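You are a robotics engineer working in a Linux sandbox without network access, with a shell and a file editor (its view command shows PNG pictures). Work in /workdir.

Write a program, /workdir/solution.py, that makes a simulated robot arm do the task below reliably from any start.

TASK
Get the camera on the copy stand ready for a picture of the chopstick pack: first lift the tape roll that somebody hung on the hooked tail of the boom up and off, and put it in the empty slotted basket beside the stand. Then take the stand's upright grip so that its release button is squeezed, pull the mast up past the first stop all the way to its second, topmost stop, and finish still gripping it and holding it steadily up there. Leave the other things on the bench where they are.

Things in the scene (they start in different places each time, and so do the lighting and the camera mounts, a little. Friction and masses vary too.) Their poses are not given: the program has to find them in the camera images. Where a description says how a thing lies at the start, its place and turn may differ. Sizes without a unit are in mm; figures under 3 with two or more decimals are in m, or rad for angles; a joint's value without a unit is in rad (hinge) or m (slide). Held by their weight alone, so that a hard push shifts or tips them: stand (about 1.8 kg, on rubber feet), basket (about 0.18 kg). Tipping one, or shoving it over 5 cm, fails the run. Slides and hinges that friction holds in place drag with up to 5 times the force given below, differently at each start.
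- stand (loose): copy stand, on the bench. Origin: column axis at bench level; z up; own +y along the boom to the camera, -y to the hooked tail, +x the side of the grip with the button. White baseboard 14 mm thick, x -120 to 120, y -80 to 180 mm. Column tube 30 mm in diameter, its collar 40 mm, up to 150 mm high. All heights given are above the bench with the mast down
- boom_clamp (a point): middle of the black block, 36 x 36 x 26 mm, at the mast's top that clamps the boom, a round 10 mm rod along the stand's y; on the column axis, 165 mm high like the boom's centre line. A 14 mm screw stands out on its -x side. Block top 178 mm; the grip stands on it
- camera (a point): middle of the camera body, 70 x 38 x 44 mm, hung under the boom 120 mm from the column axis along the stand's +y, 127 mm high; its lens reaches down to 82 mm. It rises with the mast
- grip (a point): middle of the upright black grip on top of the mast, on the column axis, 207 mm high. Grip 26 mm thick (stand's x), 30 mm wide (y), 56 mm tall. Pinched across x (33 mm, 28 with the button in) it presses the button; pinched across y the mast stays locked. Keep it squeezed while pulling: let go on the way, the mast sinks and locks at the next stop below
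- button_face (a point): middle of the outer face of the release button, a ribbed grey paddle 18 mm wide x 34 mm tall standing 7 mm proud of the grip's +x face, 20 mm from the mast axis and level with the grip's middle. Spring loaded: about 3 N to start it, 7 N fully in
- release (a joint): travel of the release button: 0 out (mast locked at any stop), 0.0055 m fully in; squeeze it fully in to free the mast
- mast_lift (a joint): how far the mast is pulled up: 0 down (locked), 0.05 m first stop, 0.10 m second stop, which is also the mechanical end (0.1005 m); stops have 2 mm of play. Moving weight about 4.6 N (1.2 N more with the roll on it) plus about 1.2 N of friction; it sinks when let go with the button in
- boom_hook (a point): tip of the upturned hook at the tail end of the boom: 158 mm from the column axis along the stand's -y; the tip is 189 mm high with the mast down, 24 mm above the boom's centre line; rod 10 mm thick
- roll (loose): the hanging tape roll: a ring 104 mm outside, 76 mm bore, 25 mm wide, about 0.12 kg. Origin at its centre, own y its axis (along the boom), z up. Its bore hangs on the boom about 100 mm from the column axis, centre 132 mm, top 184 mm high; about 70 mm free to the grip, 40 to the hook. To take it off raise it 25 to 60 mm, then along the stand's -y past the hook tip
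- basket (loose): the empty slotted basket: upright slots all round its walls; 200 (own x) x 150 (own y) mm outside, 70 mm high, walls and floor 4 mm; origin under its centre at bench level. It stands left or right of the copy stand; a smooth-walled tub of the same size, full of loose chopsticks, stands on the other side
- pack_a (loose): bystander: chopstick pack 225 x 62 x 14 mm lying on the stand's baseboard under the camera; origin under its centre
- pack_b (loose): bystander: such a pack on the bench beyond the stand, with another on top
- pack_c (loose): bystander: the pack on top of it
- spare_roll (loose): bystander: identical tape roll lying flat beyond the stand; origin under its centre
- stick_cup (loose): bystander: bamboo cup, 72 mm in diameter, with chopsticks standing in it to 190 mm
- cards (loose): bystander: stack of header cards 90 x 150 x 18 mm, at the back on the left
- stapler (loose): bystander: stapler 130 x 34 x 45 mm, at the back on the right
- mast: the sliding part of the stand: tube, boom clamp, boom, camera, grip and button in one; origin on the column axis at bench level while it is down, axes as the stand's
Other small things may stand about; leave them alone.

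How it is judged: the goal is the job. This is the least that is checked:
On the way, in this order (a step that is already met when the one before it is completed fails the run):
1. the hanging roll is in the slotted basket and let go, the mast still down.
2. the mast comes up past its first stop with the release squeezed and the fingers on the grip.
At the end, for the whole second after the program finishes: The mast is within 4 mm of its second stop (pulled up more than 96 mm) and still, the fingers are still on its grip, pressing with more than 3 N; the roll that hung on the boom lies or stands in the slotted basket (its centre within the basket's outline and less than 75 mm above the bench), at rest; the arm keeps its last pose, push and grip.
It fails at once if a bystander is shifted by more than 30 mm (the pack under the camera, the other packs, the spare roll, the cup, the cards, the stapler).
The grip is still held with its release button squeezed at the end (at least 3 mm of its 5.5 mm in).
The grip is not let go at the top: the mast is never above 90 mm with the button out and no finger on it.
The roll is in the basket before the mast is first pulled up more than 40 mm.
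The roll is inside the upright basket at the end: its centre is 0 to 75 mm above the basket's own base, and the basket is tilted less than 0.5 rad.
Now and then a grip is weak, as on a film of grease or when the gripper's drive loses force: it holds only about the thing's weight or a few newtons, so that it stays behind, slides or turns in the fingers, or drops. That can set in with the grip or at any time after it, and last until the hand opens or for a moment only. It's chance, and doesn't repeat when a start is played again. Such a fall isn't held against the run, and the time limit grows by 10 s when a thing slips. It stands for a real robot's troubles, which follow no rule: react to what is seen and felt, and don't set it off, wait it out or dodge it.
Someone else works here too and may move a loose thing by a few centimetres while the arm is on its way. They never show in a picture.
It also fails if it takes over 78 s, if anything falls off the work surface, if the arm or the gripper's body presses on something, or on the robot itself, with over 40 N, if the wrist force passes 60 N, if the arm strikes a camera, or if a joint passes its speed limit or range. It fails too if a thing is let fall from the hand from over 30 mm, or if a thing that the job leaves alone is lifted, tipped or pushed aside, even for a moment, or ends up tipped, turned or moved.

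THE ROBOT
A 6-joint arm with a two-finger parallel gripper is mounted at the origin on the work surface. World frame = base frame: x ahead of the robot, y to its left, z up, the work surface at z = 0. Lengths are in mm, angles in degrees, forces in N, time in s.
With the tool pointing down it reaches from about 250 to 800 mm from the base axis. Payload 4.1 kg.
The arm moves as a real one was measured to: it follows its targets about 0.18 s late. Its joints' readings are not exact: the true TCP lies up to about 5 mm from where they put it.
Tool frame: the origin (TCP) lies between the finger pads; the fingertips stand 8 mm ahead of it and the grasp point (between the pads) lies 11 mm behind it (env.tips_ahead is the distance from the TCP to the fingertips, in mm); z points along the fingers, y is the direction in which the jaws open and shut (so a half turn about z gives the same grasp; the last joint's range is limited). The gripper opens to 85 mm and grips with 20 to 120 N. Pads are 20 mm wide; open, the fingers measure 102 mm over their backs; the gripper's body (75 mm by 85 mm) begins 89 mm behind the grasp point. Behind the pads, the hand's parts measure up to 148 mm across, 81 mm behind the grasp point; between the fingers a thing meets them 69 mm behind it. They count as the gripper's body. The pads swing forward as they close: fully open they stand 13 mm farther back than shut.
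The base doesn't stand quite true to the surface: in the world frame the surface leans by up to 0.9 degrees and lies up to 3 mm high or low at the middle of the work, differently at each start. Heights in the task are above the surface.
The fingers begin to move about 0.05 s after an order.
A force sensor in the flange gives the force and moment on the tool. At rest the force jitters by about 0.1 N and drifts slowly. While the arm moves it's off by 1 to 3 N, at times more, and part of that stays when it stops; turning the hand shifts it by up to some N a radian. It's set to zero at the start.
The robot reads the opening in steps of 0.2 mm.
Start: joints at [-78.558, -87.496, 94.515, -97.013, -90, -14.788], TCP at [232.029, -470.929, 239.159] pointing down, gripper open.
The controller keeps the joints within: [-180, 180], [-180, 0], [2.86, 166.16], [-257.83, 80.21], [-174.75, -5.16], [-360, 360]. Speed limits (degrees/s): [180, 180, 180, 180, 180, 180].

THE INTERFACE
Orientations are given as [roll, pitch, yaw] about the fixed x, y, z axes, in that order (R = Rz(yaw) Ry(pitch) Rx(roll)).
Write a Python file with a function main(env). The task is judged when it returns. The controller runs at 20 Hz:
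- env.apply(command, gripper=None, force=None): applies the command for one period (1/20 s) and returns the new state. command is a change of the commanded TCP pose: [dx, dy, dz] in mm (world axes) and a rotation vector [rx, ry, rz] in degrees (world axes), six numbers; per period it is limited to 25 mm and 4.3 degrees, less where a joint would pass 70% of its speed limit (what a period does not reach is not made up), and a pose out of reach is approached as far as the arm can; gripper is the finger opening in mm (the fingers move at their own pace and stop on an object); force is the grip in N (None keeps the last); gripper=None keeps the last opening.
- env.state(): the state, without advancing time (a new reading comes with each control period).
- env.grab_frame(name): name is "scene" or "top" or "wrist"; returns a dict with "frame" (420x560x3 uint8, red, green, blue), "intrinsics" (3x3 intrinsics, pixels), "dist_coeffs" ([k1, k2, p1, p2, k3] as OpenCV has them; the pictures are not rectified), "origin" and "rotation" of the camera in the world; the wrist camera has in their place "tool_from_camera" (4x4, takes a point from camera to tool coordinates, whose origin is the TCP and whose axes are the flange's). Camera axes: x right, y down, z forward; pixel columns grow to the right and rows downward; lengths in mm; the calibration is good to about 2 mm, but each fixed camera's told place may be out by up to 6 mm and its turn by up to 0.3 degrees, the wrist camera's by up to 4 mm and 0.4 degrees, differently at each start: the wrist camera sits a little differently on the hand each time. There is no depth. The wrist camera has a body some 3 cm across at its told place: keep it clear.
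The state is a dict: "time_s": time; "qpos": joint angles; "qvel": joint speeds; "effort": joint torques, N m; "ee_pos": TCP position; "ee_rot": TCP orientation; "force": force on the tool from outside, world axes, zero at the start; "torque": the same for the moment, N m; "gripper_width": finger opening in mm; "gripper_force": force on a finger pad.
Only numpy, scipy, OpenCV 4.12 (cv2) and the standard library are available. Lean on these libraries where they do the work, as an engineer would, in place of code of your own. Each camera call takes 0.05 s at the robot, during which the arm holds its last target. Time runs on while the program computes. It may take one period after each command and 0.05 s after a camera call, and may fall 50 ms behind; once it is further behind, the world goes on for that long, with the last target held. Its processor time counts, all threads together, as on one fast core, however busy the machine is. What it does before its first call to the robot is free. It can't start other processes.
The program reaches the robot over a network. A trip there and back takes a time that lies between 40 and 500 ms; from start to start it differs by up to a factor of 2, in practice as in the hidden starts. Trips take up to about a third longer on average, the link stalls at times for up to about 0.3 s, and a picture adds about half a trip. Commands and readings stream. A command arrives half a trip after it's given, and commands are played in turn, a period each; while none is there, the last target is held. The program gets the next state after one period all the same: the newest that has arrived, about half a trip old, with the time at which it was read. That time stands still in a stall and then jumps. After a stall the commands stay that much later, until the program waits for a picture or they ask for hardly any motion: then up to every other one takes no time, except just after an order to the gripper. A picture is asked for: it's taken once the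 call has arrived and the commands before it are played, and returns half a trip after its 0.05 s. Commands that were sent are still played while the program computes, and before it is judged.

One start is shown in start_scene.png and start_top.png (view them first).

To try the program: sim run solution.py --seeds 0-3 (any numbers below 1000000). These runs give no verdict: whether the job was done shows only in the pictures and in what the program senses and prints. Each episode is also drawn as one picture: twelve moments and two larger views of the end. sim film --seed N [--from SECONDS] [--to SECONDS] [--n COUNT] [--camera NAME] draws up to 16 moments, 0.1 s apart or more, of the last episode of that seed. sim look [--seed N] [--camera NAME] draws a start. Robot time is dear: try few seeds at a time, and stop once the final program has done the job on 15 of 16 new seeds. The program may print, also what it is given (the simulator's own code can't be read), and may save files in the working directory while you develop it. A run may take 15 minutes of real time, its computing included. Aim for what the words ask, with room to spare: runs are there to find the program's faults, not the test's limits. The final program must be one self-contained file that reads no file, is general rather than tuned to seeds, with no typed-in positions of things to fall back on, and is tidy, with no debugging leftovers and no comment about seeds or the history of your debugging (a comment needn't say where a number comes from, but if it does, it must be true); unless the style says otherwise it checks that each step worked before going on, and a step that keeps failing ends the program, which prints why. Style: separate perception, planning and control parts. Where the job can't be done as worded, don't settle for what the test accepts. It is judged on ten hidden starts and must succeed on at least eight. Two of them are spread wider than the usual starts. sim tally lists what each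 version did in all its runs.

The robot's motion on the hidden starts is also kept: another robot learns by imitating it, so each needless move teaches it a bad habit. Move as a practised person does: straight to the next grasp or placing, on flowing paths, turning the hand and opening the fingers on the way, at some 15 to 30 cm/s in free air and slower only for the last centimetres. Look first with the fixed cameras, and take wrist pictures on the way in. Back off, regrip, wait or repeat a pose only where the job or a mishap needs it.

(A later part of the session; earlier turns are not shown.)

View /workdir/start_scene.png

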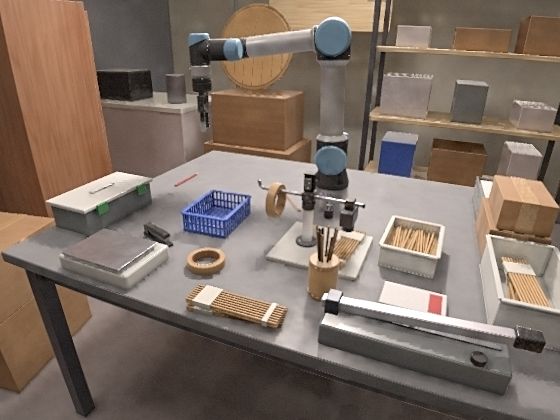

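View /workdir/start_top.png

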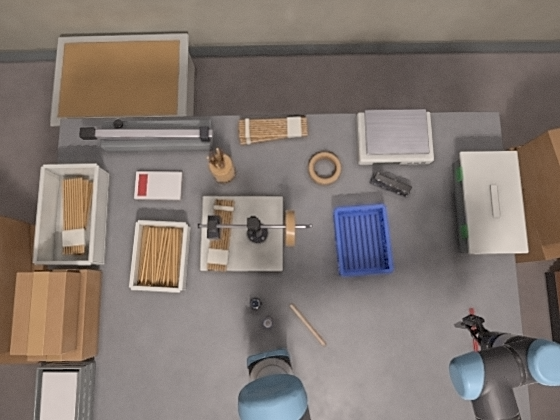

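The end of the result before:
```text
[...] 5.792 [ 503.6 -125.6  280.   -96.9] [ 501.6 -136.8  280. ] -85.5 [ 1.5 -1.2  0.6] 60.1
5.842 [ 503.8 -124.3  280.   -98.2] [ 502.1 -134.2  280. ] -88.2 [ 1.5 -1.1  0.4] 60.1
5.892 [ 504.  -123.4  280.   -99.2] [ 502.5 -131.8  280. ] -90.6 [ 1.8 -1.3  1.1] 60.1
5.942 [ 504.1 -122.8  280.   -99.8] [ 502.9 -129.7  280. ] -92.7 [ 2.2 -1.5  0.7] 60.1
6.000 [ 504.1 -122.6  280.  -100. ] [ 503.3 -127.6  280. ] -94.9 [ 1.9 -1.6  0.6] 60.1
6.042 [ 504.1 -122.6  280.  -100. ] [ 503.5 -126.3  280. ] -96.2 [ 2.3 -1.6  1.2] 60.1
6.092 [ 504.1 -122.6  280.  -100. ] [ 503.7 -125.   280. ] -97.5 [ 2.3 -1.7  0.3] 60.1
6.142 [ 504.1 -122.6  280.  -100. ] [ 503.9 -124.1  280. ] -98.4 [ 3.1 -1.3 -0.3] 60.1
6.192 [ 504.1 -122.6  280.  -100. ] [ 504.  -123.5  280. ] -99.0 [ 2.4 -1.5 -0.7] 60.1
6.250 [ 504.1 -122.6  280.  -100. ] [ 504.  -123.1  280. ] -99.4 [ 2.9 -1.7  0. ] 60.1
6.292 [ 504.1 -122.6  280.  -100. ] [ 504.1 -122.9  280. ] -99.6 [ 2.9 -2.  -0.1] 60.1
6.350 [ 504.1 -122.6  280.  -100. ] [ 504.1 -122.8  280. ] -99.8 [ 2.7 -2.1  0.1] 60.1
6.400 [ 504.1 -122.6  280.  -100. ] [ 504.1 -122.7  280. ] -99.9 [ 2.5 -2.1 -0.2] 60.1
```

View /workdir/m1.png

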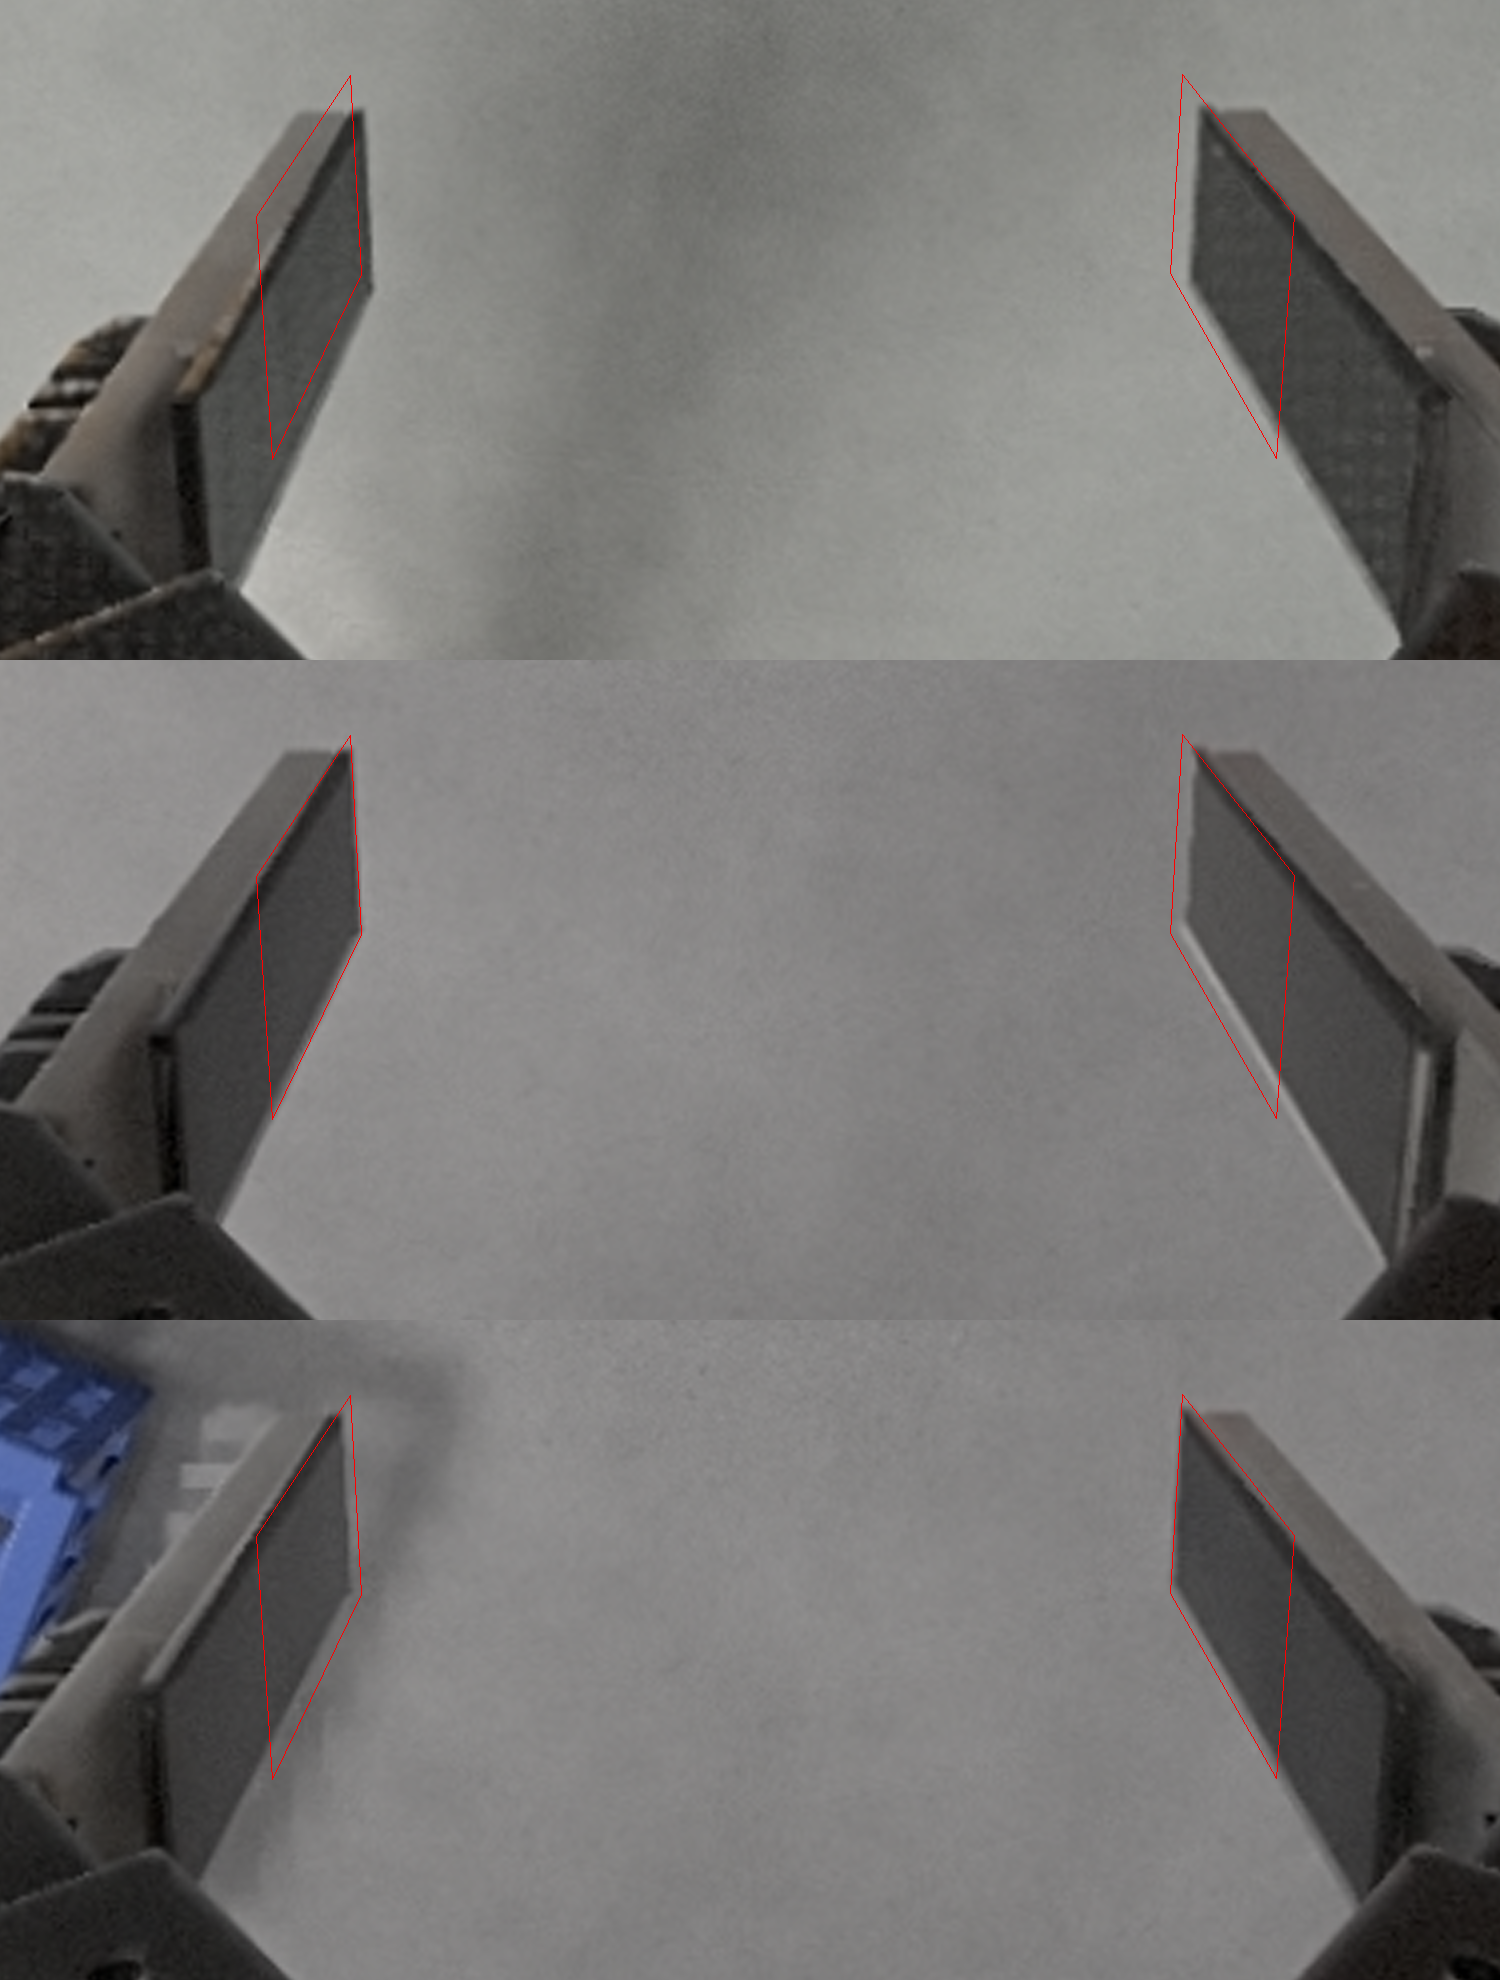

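```bash
cd /workdir; mkdir -p src; cat > src/a_head.py <<'E'
"""Take the tape roll off the copy stand's boom, put it in the slotted basket, then
squeeze the stand's grip and hold the mast at its top stop.

Perception fits the things' known shapes to the pictures, planning turns their poses
into hand poses and paths, and control runs the paths and checks every step.
Units are mm, degrees, N and s. The hand always points down, so a hand pose is
(x, y, z, yaw) of the TCP.
"""
from collections import deque, namedtuple
from itertools import product

import cv2
import numpy as np
from scipy.ndimage import gaussian_filter1d
from scipy.optimize import least_squares
from scipy.spatial.transform import Rotation

cv2.setNumThreads(1)


class StepFailed(Exception):
    """A step of the job cannot be completed."""


# ======================================================================================
# Shapes
# ======================================================================================

class Frame:
    """Pose of a thing: x, y, z, yaw and its lean about the world's x and y."""

    def __init__(self, pose):
        self.pose = np.r_[pose, np.zeros(6 - len(pose))]
        self.origin, self.yaw = self.pose[:3], self.pose[3]
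        self.axes = Rotation.from_euler("zxy", self.pose[3:], degrees=True).as_matrix()

    def world(self, points):
        return np.asarray(points, float) @ self.axes.T + self.origin

    def local(self, points):
        return (np.asarray(points, float) - self.origin) @ self.axes


def box(xs, ys, zs):
    """All combinations of the coordinates: a box's corners, or a grid of points."""
    return np.array(list(product(xs, ys, zs)), float)


def heading(degrees):
    angle = np.radians(degrees)
    return np.stack([np.cos(angle), np.sin(angle), np.zeros_like(angle)], axis=-1)


def bearing(vector):
    return np.degrees(np.arctan2(vector[1], vector[0]))


def nearest_half_turn(yaw, reference):
    return reference + (yaw - reference + 90) % 180 - 90


UP = np.array([0.0, 0.0, 1.0])

# The stand's parts in its own frame, mast down.
BOARD_TOP = box((-120, 120), (-80, 180), (14,))
PACK = box((-122, 122), (75, 165), (14, 28))
COLUMN = box((-20, 20), (-20, 20), (14, 150))
BLOCK = box((-18, 18), (-18, 18), (152, 178))
SCREW = box((-33, -18), (-6, 6), (159, 171))
BOOM = box((-5, 5), (-163, 165), (160, 170))
HOOK = box((-5, 5), (-164, -140), (160, 194))
CAMERA = box((-35, 35), (101, 139), (105, 149))
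CAMERA_CLAMP = box((-15, 15), (105, 135), (149, 178))
GRIP = box((-13, 13), (-15, 15), (179, 235))
BUTTON = box((13, 20), (-9, 9), (190, 224))
GRIP_MIDDLE = np.array([0.75, 0.0, 207.0])  # between the pads, with the button in
FIRST_STOP, TOP_STOP = 50.0, 100.0

ROLL_RADIUS, BORE_RADIUS, ROLL_WIDTH = 52.0, 38.0, 25.0
ROLL_ON_BOOM = np.array([0.0, -100.0, 132.0])

BASKET = box((-100, 100), (-75, 75), (0, 70))
BASKET_WALL = 4.0

Roll = namedtuple("Roll", "centre axis")


def roll_rims(roll, radius=ROLL_RADIUS, count=36):
    """Points on the roll's two outer (or inner) rims, one rim after the other."""
    level = heading(bearing(roll.axis) + 90)
    plane = np.array([level, np.cross(roll.axis, level)])
    circle = radius * heading(np.arange(count) * 360 / count)[:, :2] @ plane
    side = roll.axis * ROLL_WIDTH / 2
    return roll.centre + np.vstack([circle + side, circle - side])


def hanging_roll(stand, along=ROLL_ON_BOOM[1], twist=0.0, swing=0.0):
    return Roll(stand.world([swing, along, ROLL_ON_BOOM[2]]), stand.axes @ heading(90 + twist))


E
cat > src/b_perc.py <<'E'
# ======================================================================================
# Perception
# ======================================================================================

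TAN_LEVEL, BLUE_LEVEL = 0.33, 0.25


class View:
    """A rectified picture, its grey and colour maps, and the pose of its camera."""

    def __init__(self, shot, origin, axes):
        self.origin, self.axes = np.asarray(origin, float), axes
        self.matrix = np.asarray(shot["intrinsics"], float)
        rgb = cv2.undistort(shot["frame"], self.matrix, np.asarray(shot["dist_coeffs"], float))
        red, green, blue = cv2.split(rgb.astype(np.float32))
        self.grey = (red + green + blue) / 3
        self.tan = (red - blue) / (self.grey + 20)
        self.blue = (blue - np.maximum(red, green)) / (self.grey + 20)
        self.clear = np.ones_like(self.grey)  # 0 where the hand is in the way

    def project(self, points):
        rays = (np.asarray(points, float) - self.origin) @ (self.axes @ self.matrix.T)
        return (rays[..., :2] / np.maximum(rays[..., 2:], 10)).astype(np.float32)

    def on_plane(self, pixels, height):
        rays = np.c_[pixels, np.ones(len(pixels))] @ (self.axes @ np.linalg.inv(self.matrix)).T
        return self.origin + rays * (height - self.origin[2]) / rays[:, 2:]

    def silhouette(self, vertices):
        mask = np.zeros(self.grey.shape, np.uint8)
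        hull = cv2.convexHull(self.project(vertices))
        return cv2.fillConvexPoly(mask, np.round(hull).astype(np.int32), 1) > 0


def fixed_view(shot):
    axes = Rotation.from_euler("xyz", shot["rotation"], degrees=True).as_matrix()
    return View(shot, shot["origin"], axes)


def wrist_view(shot, state, mount_error):
    mount = np.asarray(shot["tool_from_camera"], float)
    tool = Rotation.from_euler("xyz", state["ee_rot"], degrees=True).as_matrix()
    view = View(shot, state["ee_pos"] + tool @ (mount[:3, 3] + mount_error), tool @ mount[:3, :3])
    jaw = state["gripper_width"] / 2
    finger = box((-12, 12), (jaw - 1, jaw + 10), (-60, 9))
    linkage = box((-20, 20), (jaw + 3, 75), (-100, -45))
    palm = box((-38, 38), (-45, 45), (-110, -98))
    for part in (finger, finger * (1, -1, 1), linkage, linkage * (1, -1, 1), palm):
        view.clear[view.silhouette(state["ee_pos"] + part @ tool.T)] = 0
    return view


def sample(image, pixels):
    """Image values at a 2-D array of pixel positions, 0 outside the picture."""
    return cv2.remap(image, pixels.astype(np.float32), None, cv2.INTER_LINEAR)


def outline_points(view, parts, index):
    """Spots on the silhouette of one convex part that no part listed after it hides.

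    Returns each spot as weights of the part's vertices, and the outward normals there.
    """
    corners = view.project(parts[index])
    hull = cv2.convexHull(corners, returnPoints=False).ravel()
    sides = corners[np.roll(hull, -1)] - corners[hull]
    lengths = np.linalg.norm(sides, axis=1) + 1e-6
    ends = np.cumsum(lengths)
    places = np.arange(1, ends[-1], max(2.5, ends[-1] / 90))
    side = np.searchsorted(ends, places)
    share = ((ends[side] - places) / lengths[side])[:, None]
    pick = np.eye(len(corners))
    weights = share * pick[hull[side]] + (1 - share) * pick[np.roll(hull, -1)[side]]
    normals = sides[side, ::-1] * (1, -1) / lengths[side, None]
    spots = weights @ corners
    seen = sample(view.clear, spots[None])[0] > 0.99
    for other in parts[index + 1:]:
        cover = cv2.convexHull(view.project(other))
        seen &= [cv2.pointPolygonTest(cover, spot, True) < -1 for spot in spots.tolist()]
    return weights[seen], normals[seen]


def edge_profiles(view, image, spots, normals, reach):
    """How steeply the image falls outward, in half-pixel steps across each spot."""
    steps = np.arange(-reach - 1, reach + 1.1, 0.5)
    pixels = spots[:, None] + normals[:, None] * steps[:, None]
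    fall = -2 * gaussian_filter1d(sample(image, pixels), 1.4, order=1, axis=1, mode="nearest")
    clear = cv2.erode(sample(view.clear, pixels), np.ones((1, 9), np.uint8)) > 0.99
    return steps, fall * clear


def match_outline(view, image, parts, index, reach):
    """Pair the spots of a part's outline with the edges nearby; also the share paired."""
    weights, normals = outline_points(view, parts, index)
    spots = weights @ view.project(parts[index])
    if not len(spots):
        return weights, normals, spots, 0.0
    steps, fall = edge_profiles(view, image, spots, normals, reach)
    best = 1 + np.argmax((fall * (1 - 0.5 * (steps / steps[-1]) ** 2))[:, 1:-1], axis=1)
    before, peak, after = (fall[np.arange(len(best)), best + k] for k in (-1, 0, 1))
    found = (peak > 3) & (peak >= before) & (peak >= after)
    offset = steps[best] + 0.25 * (after - before) / np.maximum(2 * peak - before - after, 1e-3)
    edges = spots + normals * offset[:, None]
    return weights[found], normals[found], edges[found], found.mean()


def fit_outlines(view, images, model, guess, spread, reaches):
    """Adjust a model's parameters until its outlines lie on the picture's edges.

    model(parameters) lists convex parts, far ones first. images holds for each part a
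    map in which it is brighter than its surroundings, or None if it only hides others.
    spread is the uncertainty of the guess, reaches the search range of each round in
    pixels. Returns the parameters and the share of each outline that was confirmed.
    """
    guess = np.asarray(guess, float)
    change = np.zeros(len(guess))

    def residuals(trial, matches):
        parts = model(guess + trial * spread)
        misses = np.concatenate([((weights @ view.project(parts[i]) - edges) * normals).sum(1)
                                 for i, (weights, normals, edges, _) in matches.items()])
        return np.r_[2 * scale * np.sign(misses) * np.sqrt(np.log1p((misses / scale) ** 2)), trial]

    for reach in reaches:
        scale = reach / 4
        placed = model(guess + change * spread)
        matches = {i: match_outline(view, image, placed, i, reach)
                   for i, image in enumerate(images) if image is not None}
        change = least_squares(residuals, change, args=(matches,), max_nfev=5).x
    return guess + change * spread, [match[3] for match in matches.values()]


def wrist_mount_error(shot, opening):
    """Offset of the wrist camera from its told place, from the fully open finger pads."""
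    mount = np.asarray(shot["tool_from_camera"], float)
    view = View(shot, mount[:3, 3], mount[:3, :3])
    pad = box((-10, 10), (opening / 2, opening / 2 + 7), (-40, -5))
    root = box((-14, 14), (opening / 2 + 4, opening / 2 + 14), (-60, -7))
    parts = [pad, pad * (1, -1, 1)]
    view.clear[int(view.project(pad)[:, 1].max()) - 4:] = 0
    error, shares = fit_outlines(view, [-view.grey] * 2, lambda shift: [p - shift for p in parts],
                                 np.zeros(3), (2, 2, 2), (14, 7, 3, 2))
    return error if min(shares) > 0.35 and np.abs(error).max() < 7 else np.zeros(3)


def search_stand(view, origins, yaws):
    """The candidate pose that best shows a light board with a dark mast and a tan pack."""
    groups = [np.vstack([box((-110, 110), (-70, -25, 20, 60), (14,)), box((-60, 60), (-70,), (14,))]),
              np.vstack([box((-130, 130), (-70, 0, 60, 165), (14,)), box((-100, 100), (-90, 190), (14,))]),
              box((-7, 7), (-8, 8), (235,)),
              np.vstack([box((-23, 23), (120,), (149,)), box((0,), (-25, 25), (18,))]),
              box((-90, -45, 45), (120,), (28,))]
    grey = cv2.GaussianBlur(view.grey, (0, 0), 1.0) * view.clear
    tan = np.clip(cv2.GaussianBlur(view.tan, (0, 0), 2.0), 0, TAN_LEVEL) * view.clear
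    scores = []
    for yaw in yaws:
        turned = Frame((0, 0, 0, yaw))
        means = []
        for points, image in zip(groups, (grey, grey, grey, grey, tan)):
            pixels = view.project(origins[:, None] + turned.world(points))
            means.append((sample(image, pixels).sum(1) + 0.5 * image[::8, ::8].mean())
                         / (sample(view.clear, pixels).sum(1) + 0.5))
        board, bench, grip, fittings, pack = means
        scores.append(2 * np.minimum(board - bench, 50) + np.minimum(board, bench + 30)
                      - 0.5 * (grip + fittings) + 100 * pack)
    turn, place = np.unravel_index(np.argmax(scores), np.shape(scores))
    return Frame(np.r_[origins[place], yaws[turn]])


def fit_stand(view, guess, spread, reaches):
    """Refine the stand's pose on its board and grip; None if the picture doesn't bear it out."""
    parts = [BOARD_TOP, PACK, COLUMN, CAMERA, BOOM, BLOCK, GRIP, BUTTON, GRIP_FOOT]
    images = [view.grey, None, None, None, None, None, -view.grey]

    def model(pose):
        stand = Frame(pose)
        return [stand.world(part) for part in parts]

    pose, shares = fit_outlines(view, images, model, guess.pose, spread, reaches)
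    DBG.append(shares)
    return Frame(pose) if min(shares) > 0.5 else None

DBG=[]
GRIP_FOOT = box((-18, 18), (-18, 18), (178,))


def find_stand(top):
    """Search the top picture for the stand: any dark spot within reach may be its grip."""
    dark = cv2.morphologyEx(cv2.blur(top.grey, (5, 5)), cv2.MORPH_BLACKHAT, np.ones((35, 35), np.uint8))
    rows, columns = np.nonzero(dark[::2, ::2] > 35)
    origins = top.on_plane(2.0 * np.c_[columns, rows], GRIP[:, 2].max()) * (1, 1, 0)
    distance = np.linalg.norm(origins, axis=1)
    origins = origins[(distance > 250) & (distance < 820) & (origins[:, 0] > np.abs(origins[:, 1]))]
    if not len(origins):
        return None
    rough = search_stand(top, origins, np.arange(-180, 180, 6))
    return fit_stand(top, rough, (10, 10, 0.1, 5, 0.01, 0.01), (5, 3, 2))


def refind_stand(wrist, stand):
    """Measure the stand from close by, allowing for its having been moved."""
    shifts = np.arange(-66, 67, 6)
    rough = search_stand(wrist, stand.origin + box(shifts, shifts, (0,)), stand.yaw + np.arange(-20, 21, 4))
    return fit_stand(wrist, rough, (10, 10, 4, 5, 0.3, 0.3), (16, 8, 4, 2))


def fit_basket(view, guess, height_spread, reaches, hidden_by=()):
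    image = 150 * np.clip(view.blue, 0, 2 * BLUE_LEVEL)
    pose, shares = fit_outlines(view, [image], lambda p: [Frame(p).world(BASKET), *hidden_by],
                                guess, (20, 20, height_spread, 10), reaches)
    DBG.append(shares)
    return Frame(pose) if shares[0] > 0.5 else None


def find_basket(top):
    """The slotted basket is the blue patch of its own size in the top picture."""
    mask = cv2.morphologyEx(np.uint8(top.blue > BLUE_LEVEL), cv2.MORPH_CLOSE, np.ones((5, 5), np.uint8))
    contours, _ = cv2.findContours(mask, cv2.RETR_EXTERNAL, cv2.CHAIN_APPROX_SIMPLE)
    size = np.ptp(BASKET, axis=0)
    candidates = []
    for contour in contours:
        rim = top.on_plane(contour[:, 0], size[2])
        centre, sides, angle = cv2.minAreaRect(rim[:, :2].astype(np.float32))
        yaw = nearest_half_turn(angle + 90 * (sides[0] < sides[1]), 0)
        candidates.append((np.abs(np.sort(sides)[::-1] - size[:2]).sum(), (*centre, 0, yaw)))
    if not candidates or min(candidates)[0] > 70:
        return None
    return fit_basket(top, min(candidates)[1], 0.1, (5, 2))


def roll_map(view):
    return 150 * np.clip(view.tan, 0.1, 1.6 * TAN_LEVEL)


def best_outline(view, image, candidates):
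    """Index of the candidate shape whose outline lies on the most edge."""
    scores = []
    for vertices in candidates:
        weights, normals = outline_points(view, [vertices], 0)
        if len(weights) < 15:
            scores.append(0.0)
            continue
        _, fall = edge_profiles(view, image, weights @ view.project(vertices), normals, 3)
        scores.append(np.minimum(fall.max(1), 12).mean())
    return int(np.argmax(scores))


def find_hanging_roll(view, stand):
    """The roll on the boom's tail, or None if it isn't there."""
    image = roll_map(view)
    places = np.arange(-148, -40, 4)
    along = places[best_outline(view, image, [roll_rims(hanging_roll(stand, y)) for y in places])]
    fit, shares = fit_outlines(view, [image], lambda p: [roll_rims(hanging_roll(stand, *p))],
                               (along, 0, 0), (5, 5, 3), (8, 4, 2))
    DBG.append((fit,shares))
    return hanging_roll(stand, *fit) if shares[0] > 0.4 else None


E
sed -i 's/        return (rays\[..., :2\] \/ np.maximum(rays\[..., 2:\], 10)).astype(np.float32)/        return rays[..., :2] \/ np.maximum(rays[..., 2:], 10)/; s/cv2.convexHull(self.project(vertices))/cv2.convexHull(np.float32(self.project(vertices)))/; s/cv2.convexHull(corners, /cv2.convexHull(np.float32(corners), /; s/cv2.convexHull(view.project(other))/cv2.convexHull(np.float32(view.project(other)))/' src/b_perc.py
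cat src/a_head.py src/b_perc.py > dev/P.py
cat > dev/viz.py <<'E'
import cv2,numpy as np
def draw(shot,view,parts,z=2):
    im=cv2.undistort(shot['frame'],view.matrix,np.asarray(shot['dist_coeffs'],float))[...,::-1]
    im=cv2.resize(im,None,fx=z,fy=z,interpolation=cv2.INTER_CUBIC)
    m=cv2.resize(view.clear,None,fx=z,fy=z)<.5; im[m]=(im[m]*.7+(0,50,0)).astype(np.uint8)
    for p in parts:
        h=cv2.convexHull(np.float32((view.project(p)+.5)*z-.5)); cv2.polylines(im,[np.round(h*16).astype(np.int32)],True,(0,0,255),1,cv2.LINE_AA,4)
    return im
def grid(ims,n,f):
    ims=list(ims)
    while len(ims)%n: ims.append(ims[0]*0)
    cv2.imwrite(f,np.vstack([np.hstack(ims[i:i+n]) for i in range(0,len(ims),n)]))
E
cat > dev/t3.py <<'E'
import sys; sys.path.insert(0,'dev')
from P import *
from viz import *
import pickle,time
np.set_printoptions(precision=2,suppress=True,linewidth=160,legacy='1.25')
for i in range(6):
    d=pickle.load(open(f'data/s{i}.pkl','rb')); t=time.time(); v=fixed_view(d['top']); s=find_stand(v); b=find_basket(v); r=find_hanging_roll(v,s)
    print(s.pose,b.pose,wrist_mount_error(d['wrist'],85.5),time.time()-t,DBG); DBG.clear()
ims=[]
for i in range(2):
    d=pickle.load(open(f'data/h{i}.pkl','rb')); v=fixed_view(d['top']); s=find_stand(v); b=find_basket(v); e=wrist_mount_error(d['wrist'],85.5); print(s.pose,b.pose,e)
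    for k in ('w1','w2','w3','w4'):
        DBG.clear(); t=time.time(); w=wrist_view(*d[k],e); s2=refind_stand(w,s); r=find_hanging_roll(w,s2); b2=fit_basket(w,b.pose[:4],4,(16,8,3)) if i and k<'w3' else None
        print(k,s2.pose,s2.world(GRIP_MIDDLE),r and r.centre,b2 and b2.pose,round(time.time()-t,2),DBG)
        if k in('w1','w3'): ims.append(draw(d[k][0],w,[s2.world(p) for p in (BOARD_TOP,GRIP,BUTTON,BLOCK,CAMERA,HOOK)]+[roll_rims(r)]+([b2.world(BASKET)] if b2 else []),1.7))
grid(ims,2,'m1.png')
E
python3 dev/t3.py
```

View /workdir/m1.png

```text
[ 624.97 -123.9    -0.    -36.52    0.      0.  ] [435.8  375.91   0.    -3.74   0.     0.  ] [ 2.54 -1.57  1.3 ] 0.3592386245727539 [[0.9285714285714286, 1.0], [0.5888888888888889], (array([-96.2 ,   2.46,   0.22]), [0.8055555555555556])]
[561.03 112.05  -0.01  10.23   0.     0.  ] [ 530.7  -436.94    0.     -0.43    0.      0.  ] [2.06 2.2  1.06] 0.38692784309387207 [[0.9710144927536232, 1.0], [0.6222222222222222], (array([-103.59,    2.3 ,    3.43]), [0.6111111111111112])]
[512.37  69.98   0.01   9.64   0.     0.  ] [423.67 377.19  -0.     1.68   0.     0.  ] [ 3.54 -1.25  0.22] 0.3834221363067627 [[0.9855072463768116, 1.0], [0.6666666666666666], (array([-95.75,   4.75,   0.4 ]), [0.6944444444444444])]
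Traceback (most recent call last):
  File "/workdir/dev/t3.py", line 7, in <module>
    d=pickle.load(open(f'data/s{i}.pkl','rb')); t=time.time(); v=fixed_view(d['top']); s=find_stand(v); b=find_basket(v); r=find_hanging_roll(v,s)
                                                                                                                            ~~~~~~~~~~~~~~~~~^^^^^
  File "/workdir/dev/P.py", line 351, in find_hanging_roll
    along = places[best_outline(view, image, [roll_rims(hanging_roll(stand, y)) for y in places])]
                                                        ~~~~~~~~~~~~^^^^^^^^^^
  File "/workdir/dev/P.py", line 98, in hanging_roll
    return Roll(stand.world([swing, along, ROLL_ON_BOOM[2]]), stand.axes @ heading(90 + twist))
                ^^^^^^^^^^^
AttributeError: 'NoneType' object has no attribute 'world'
```

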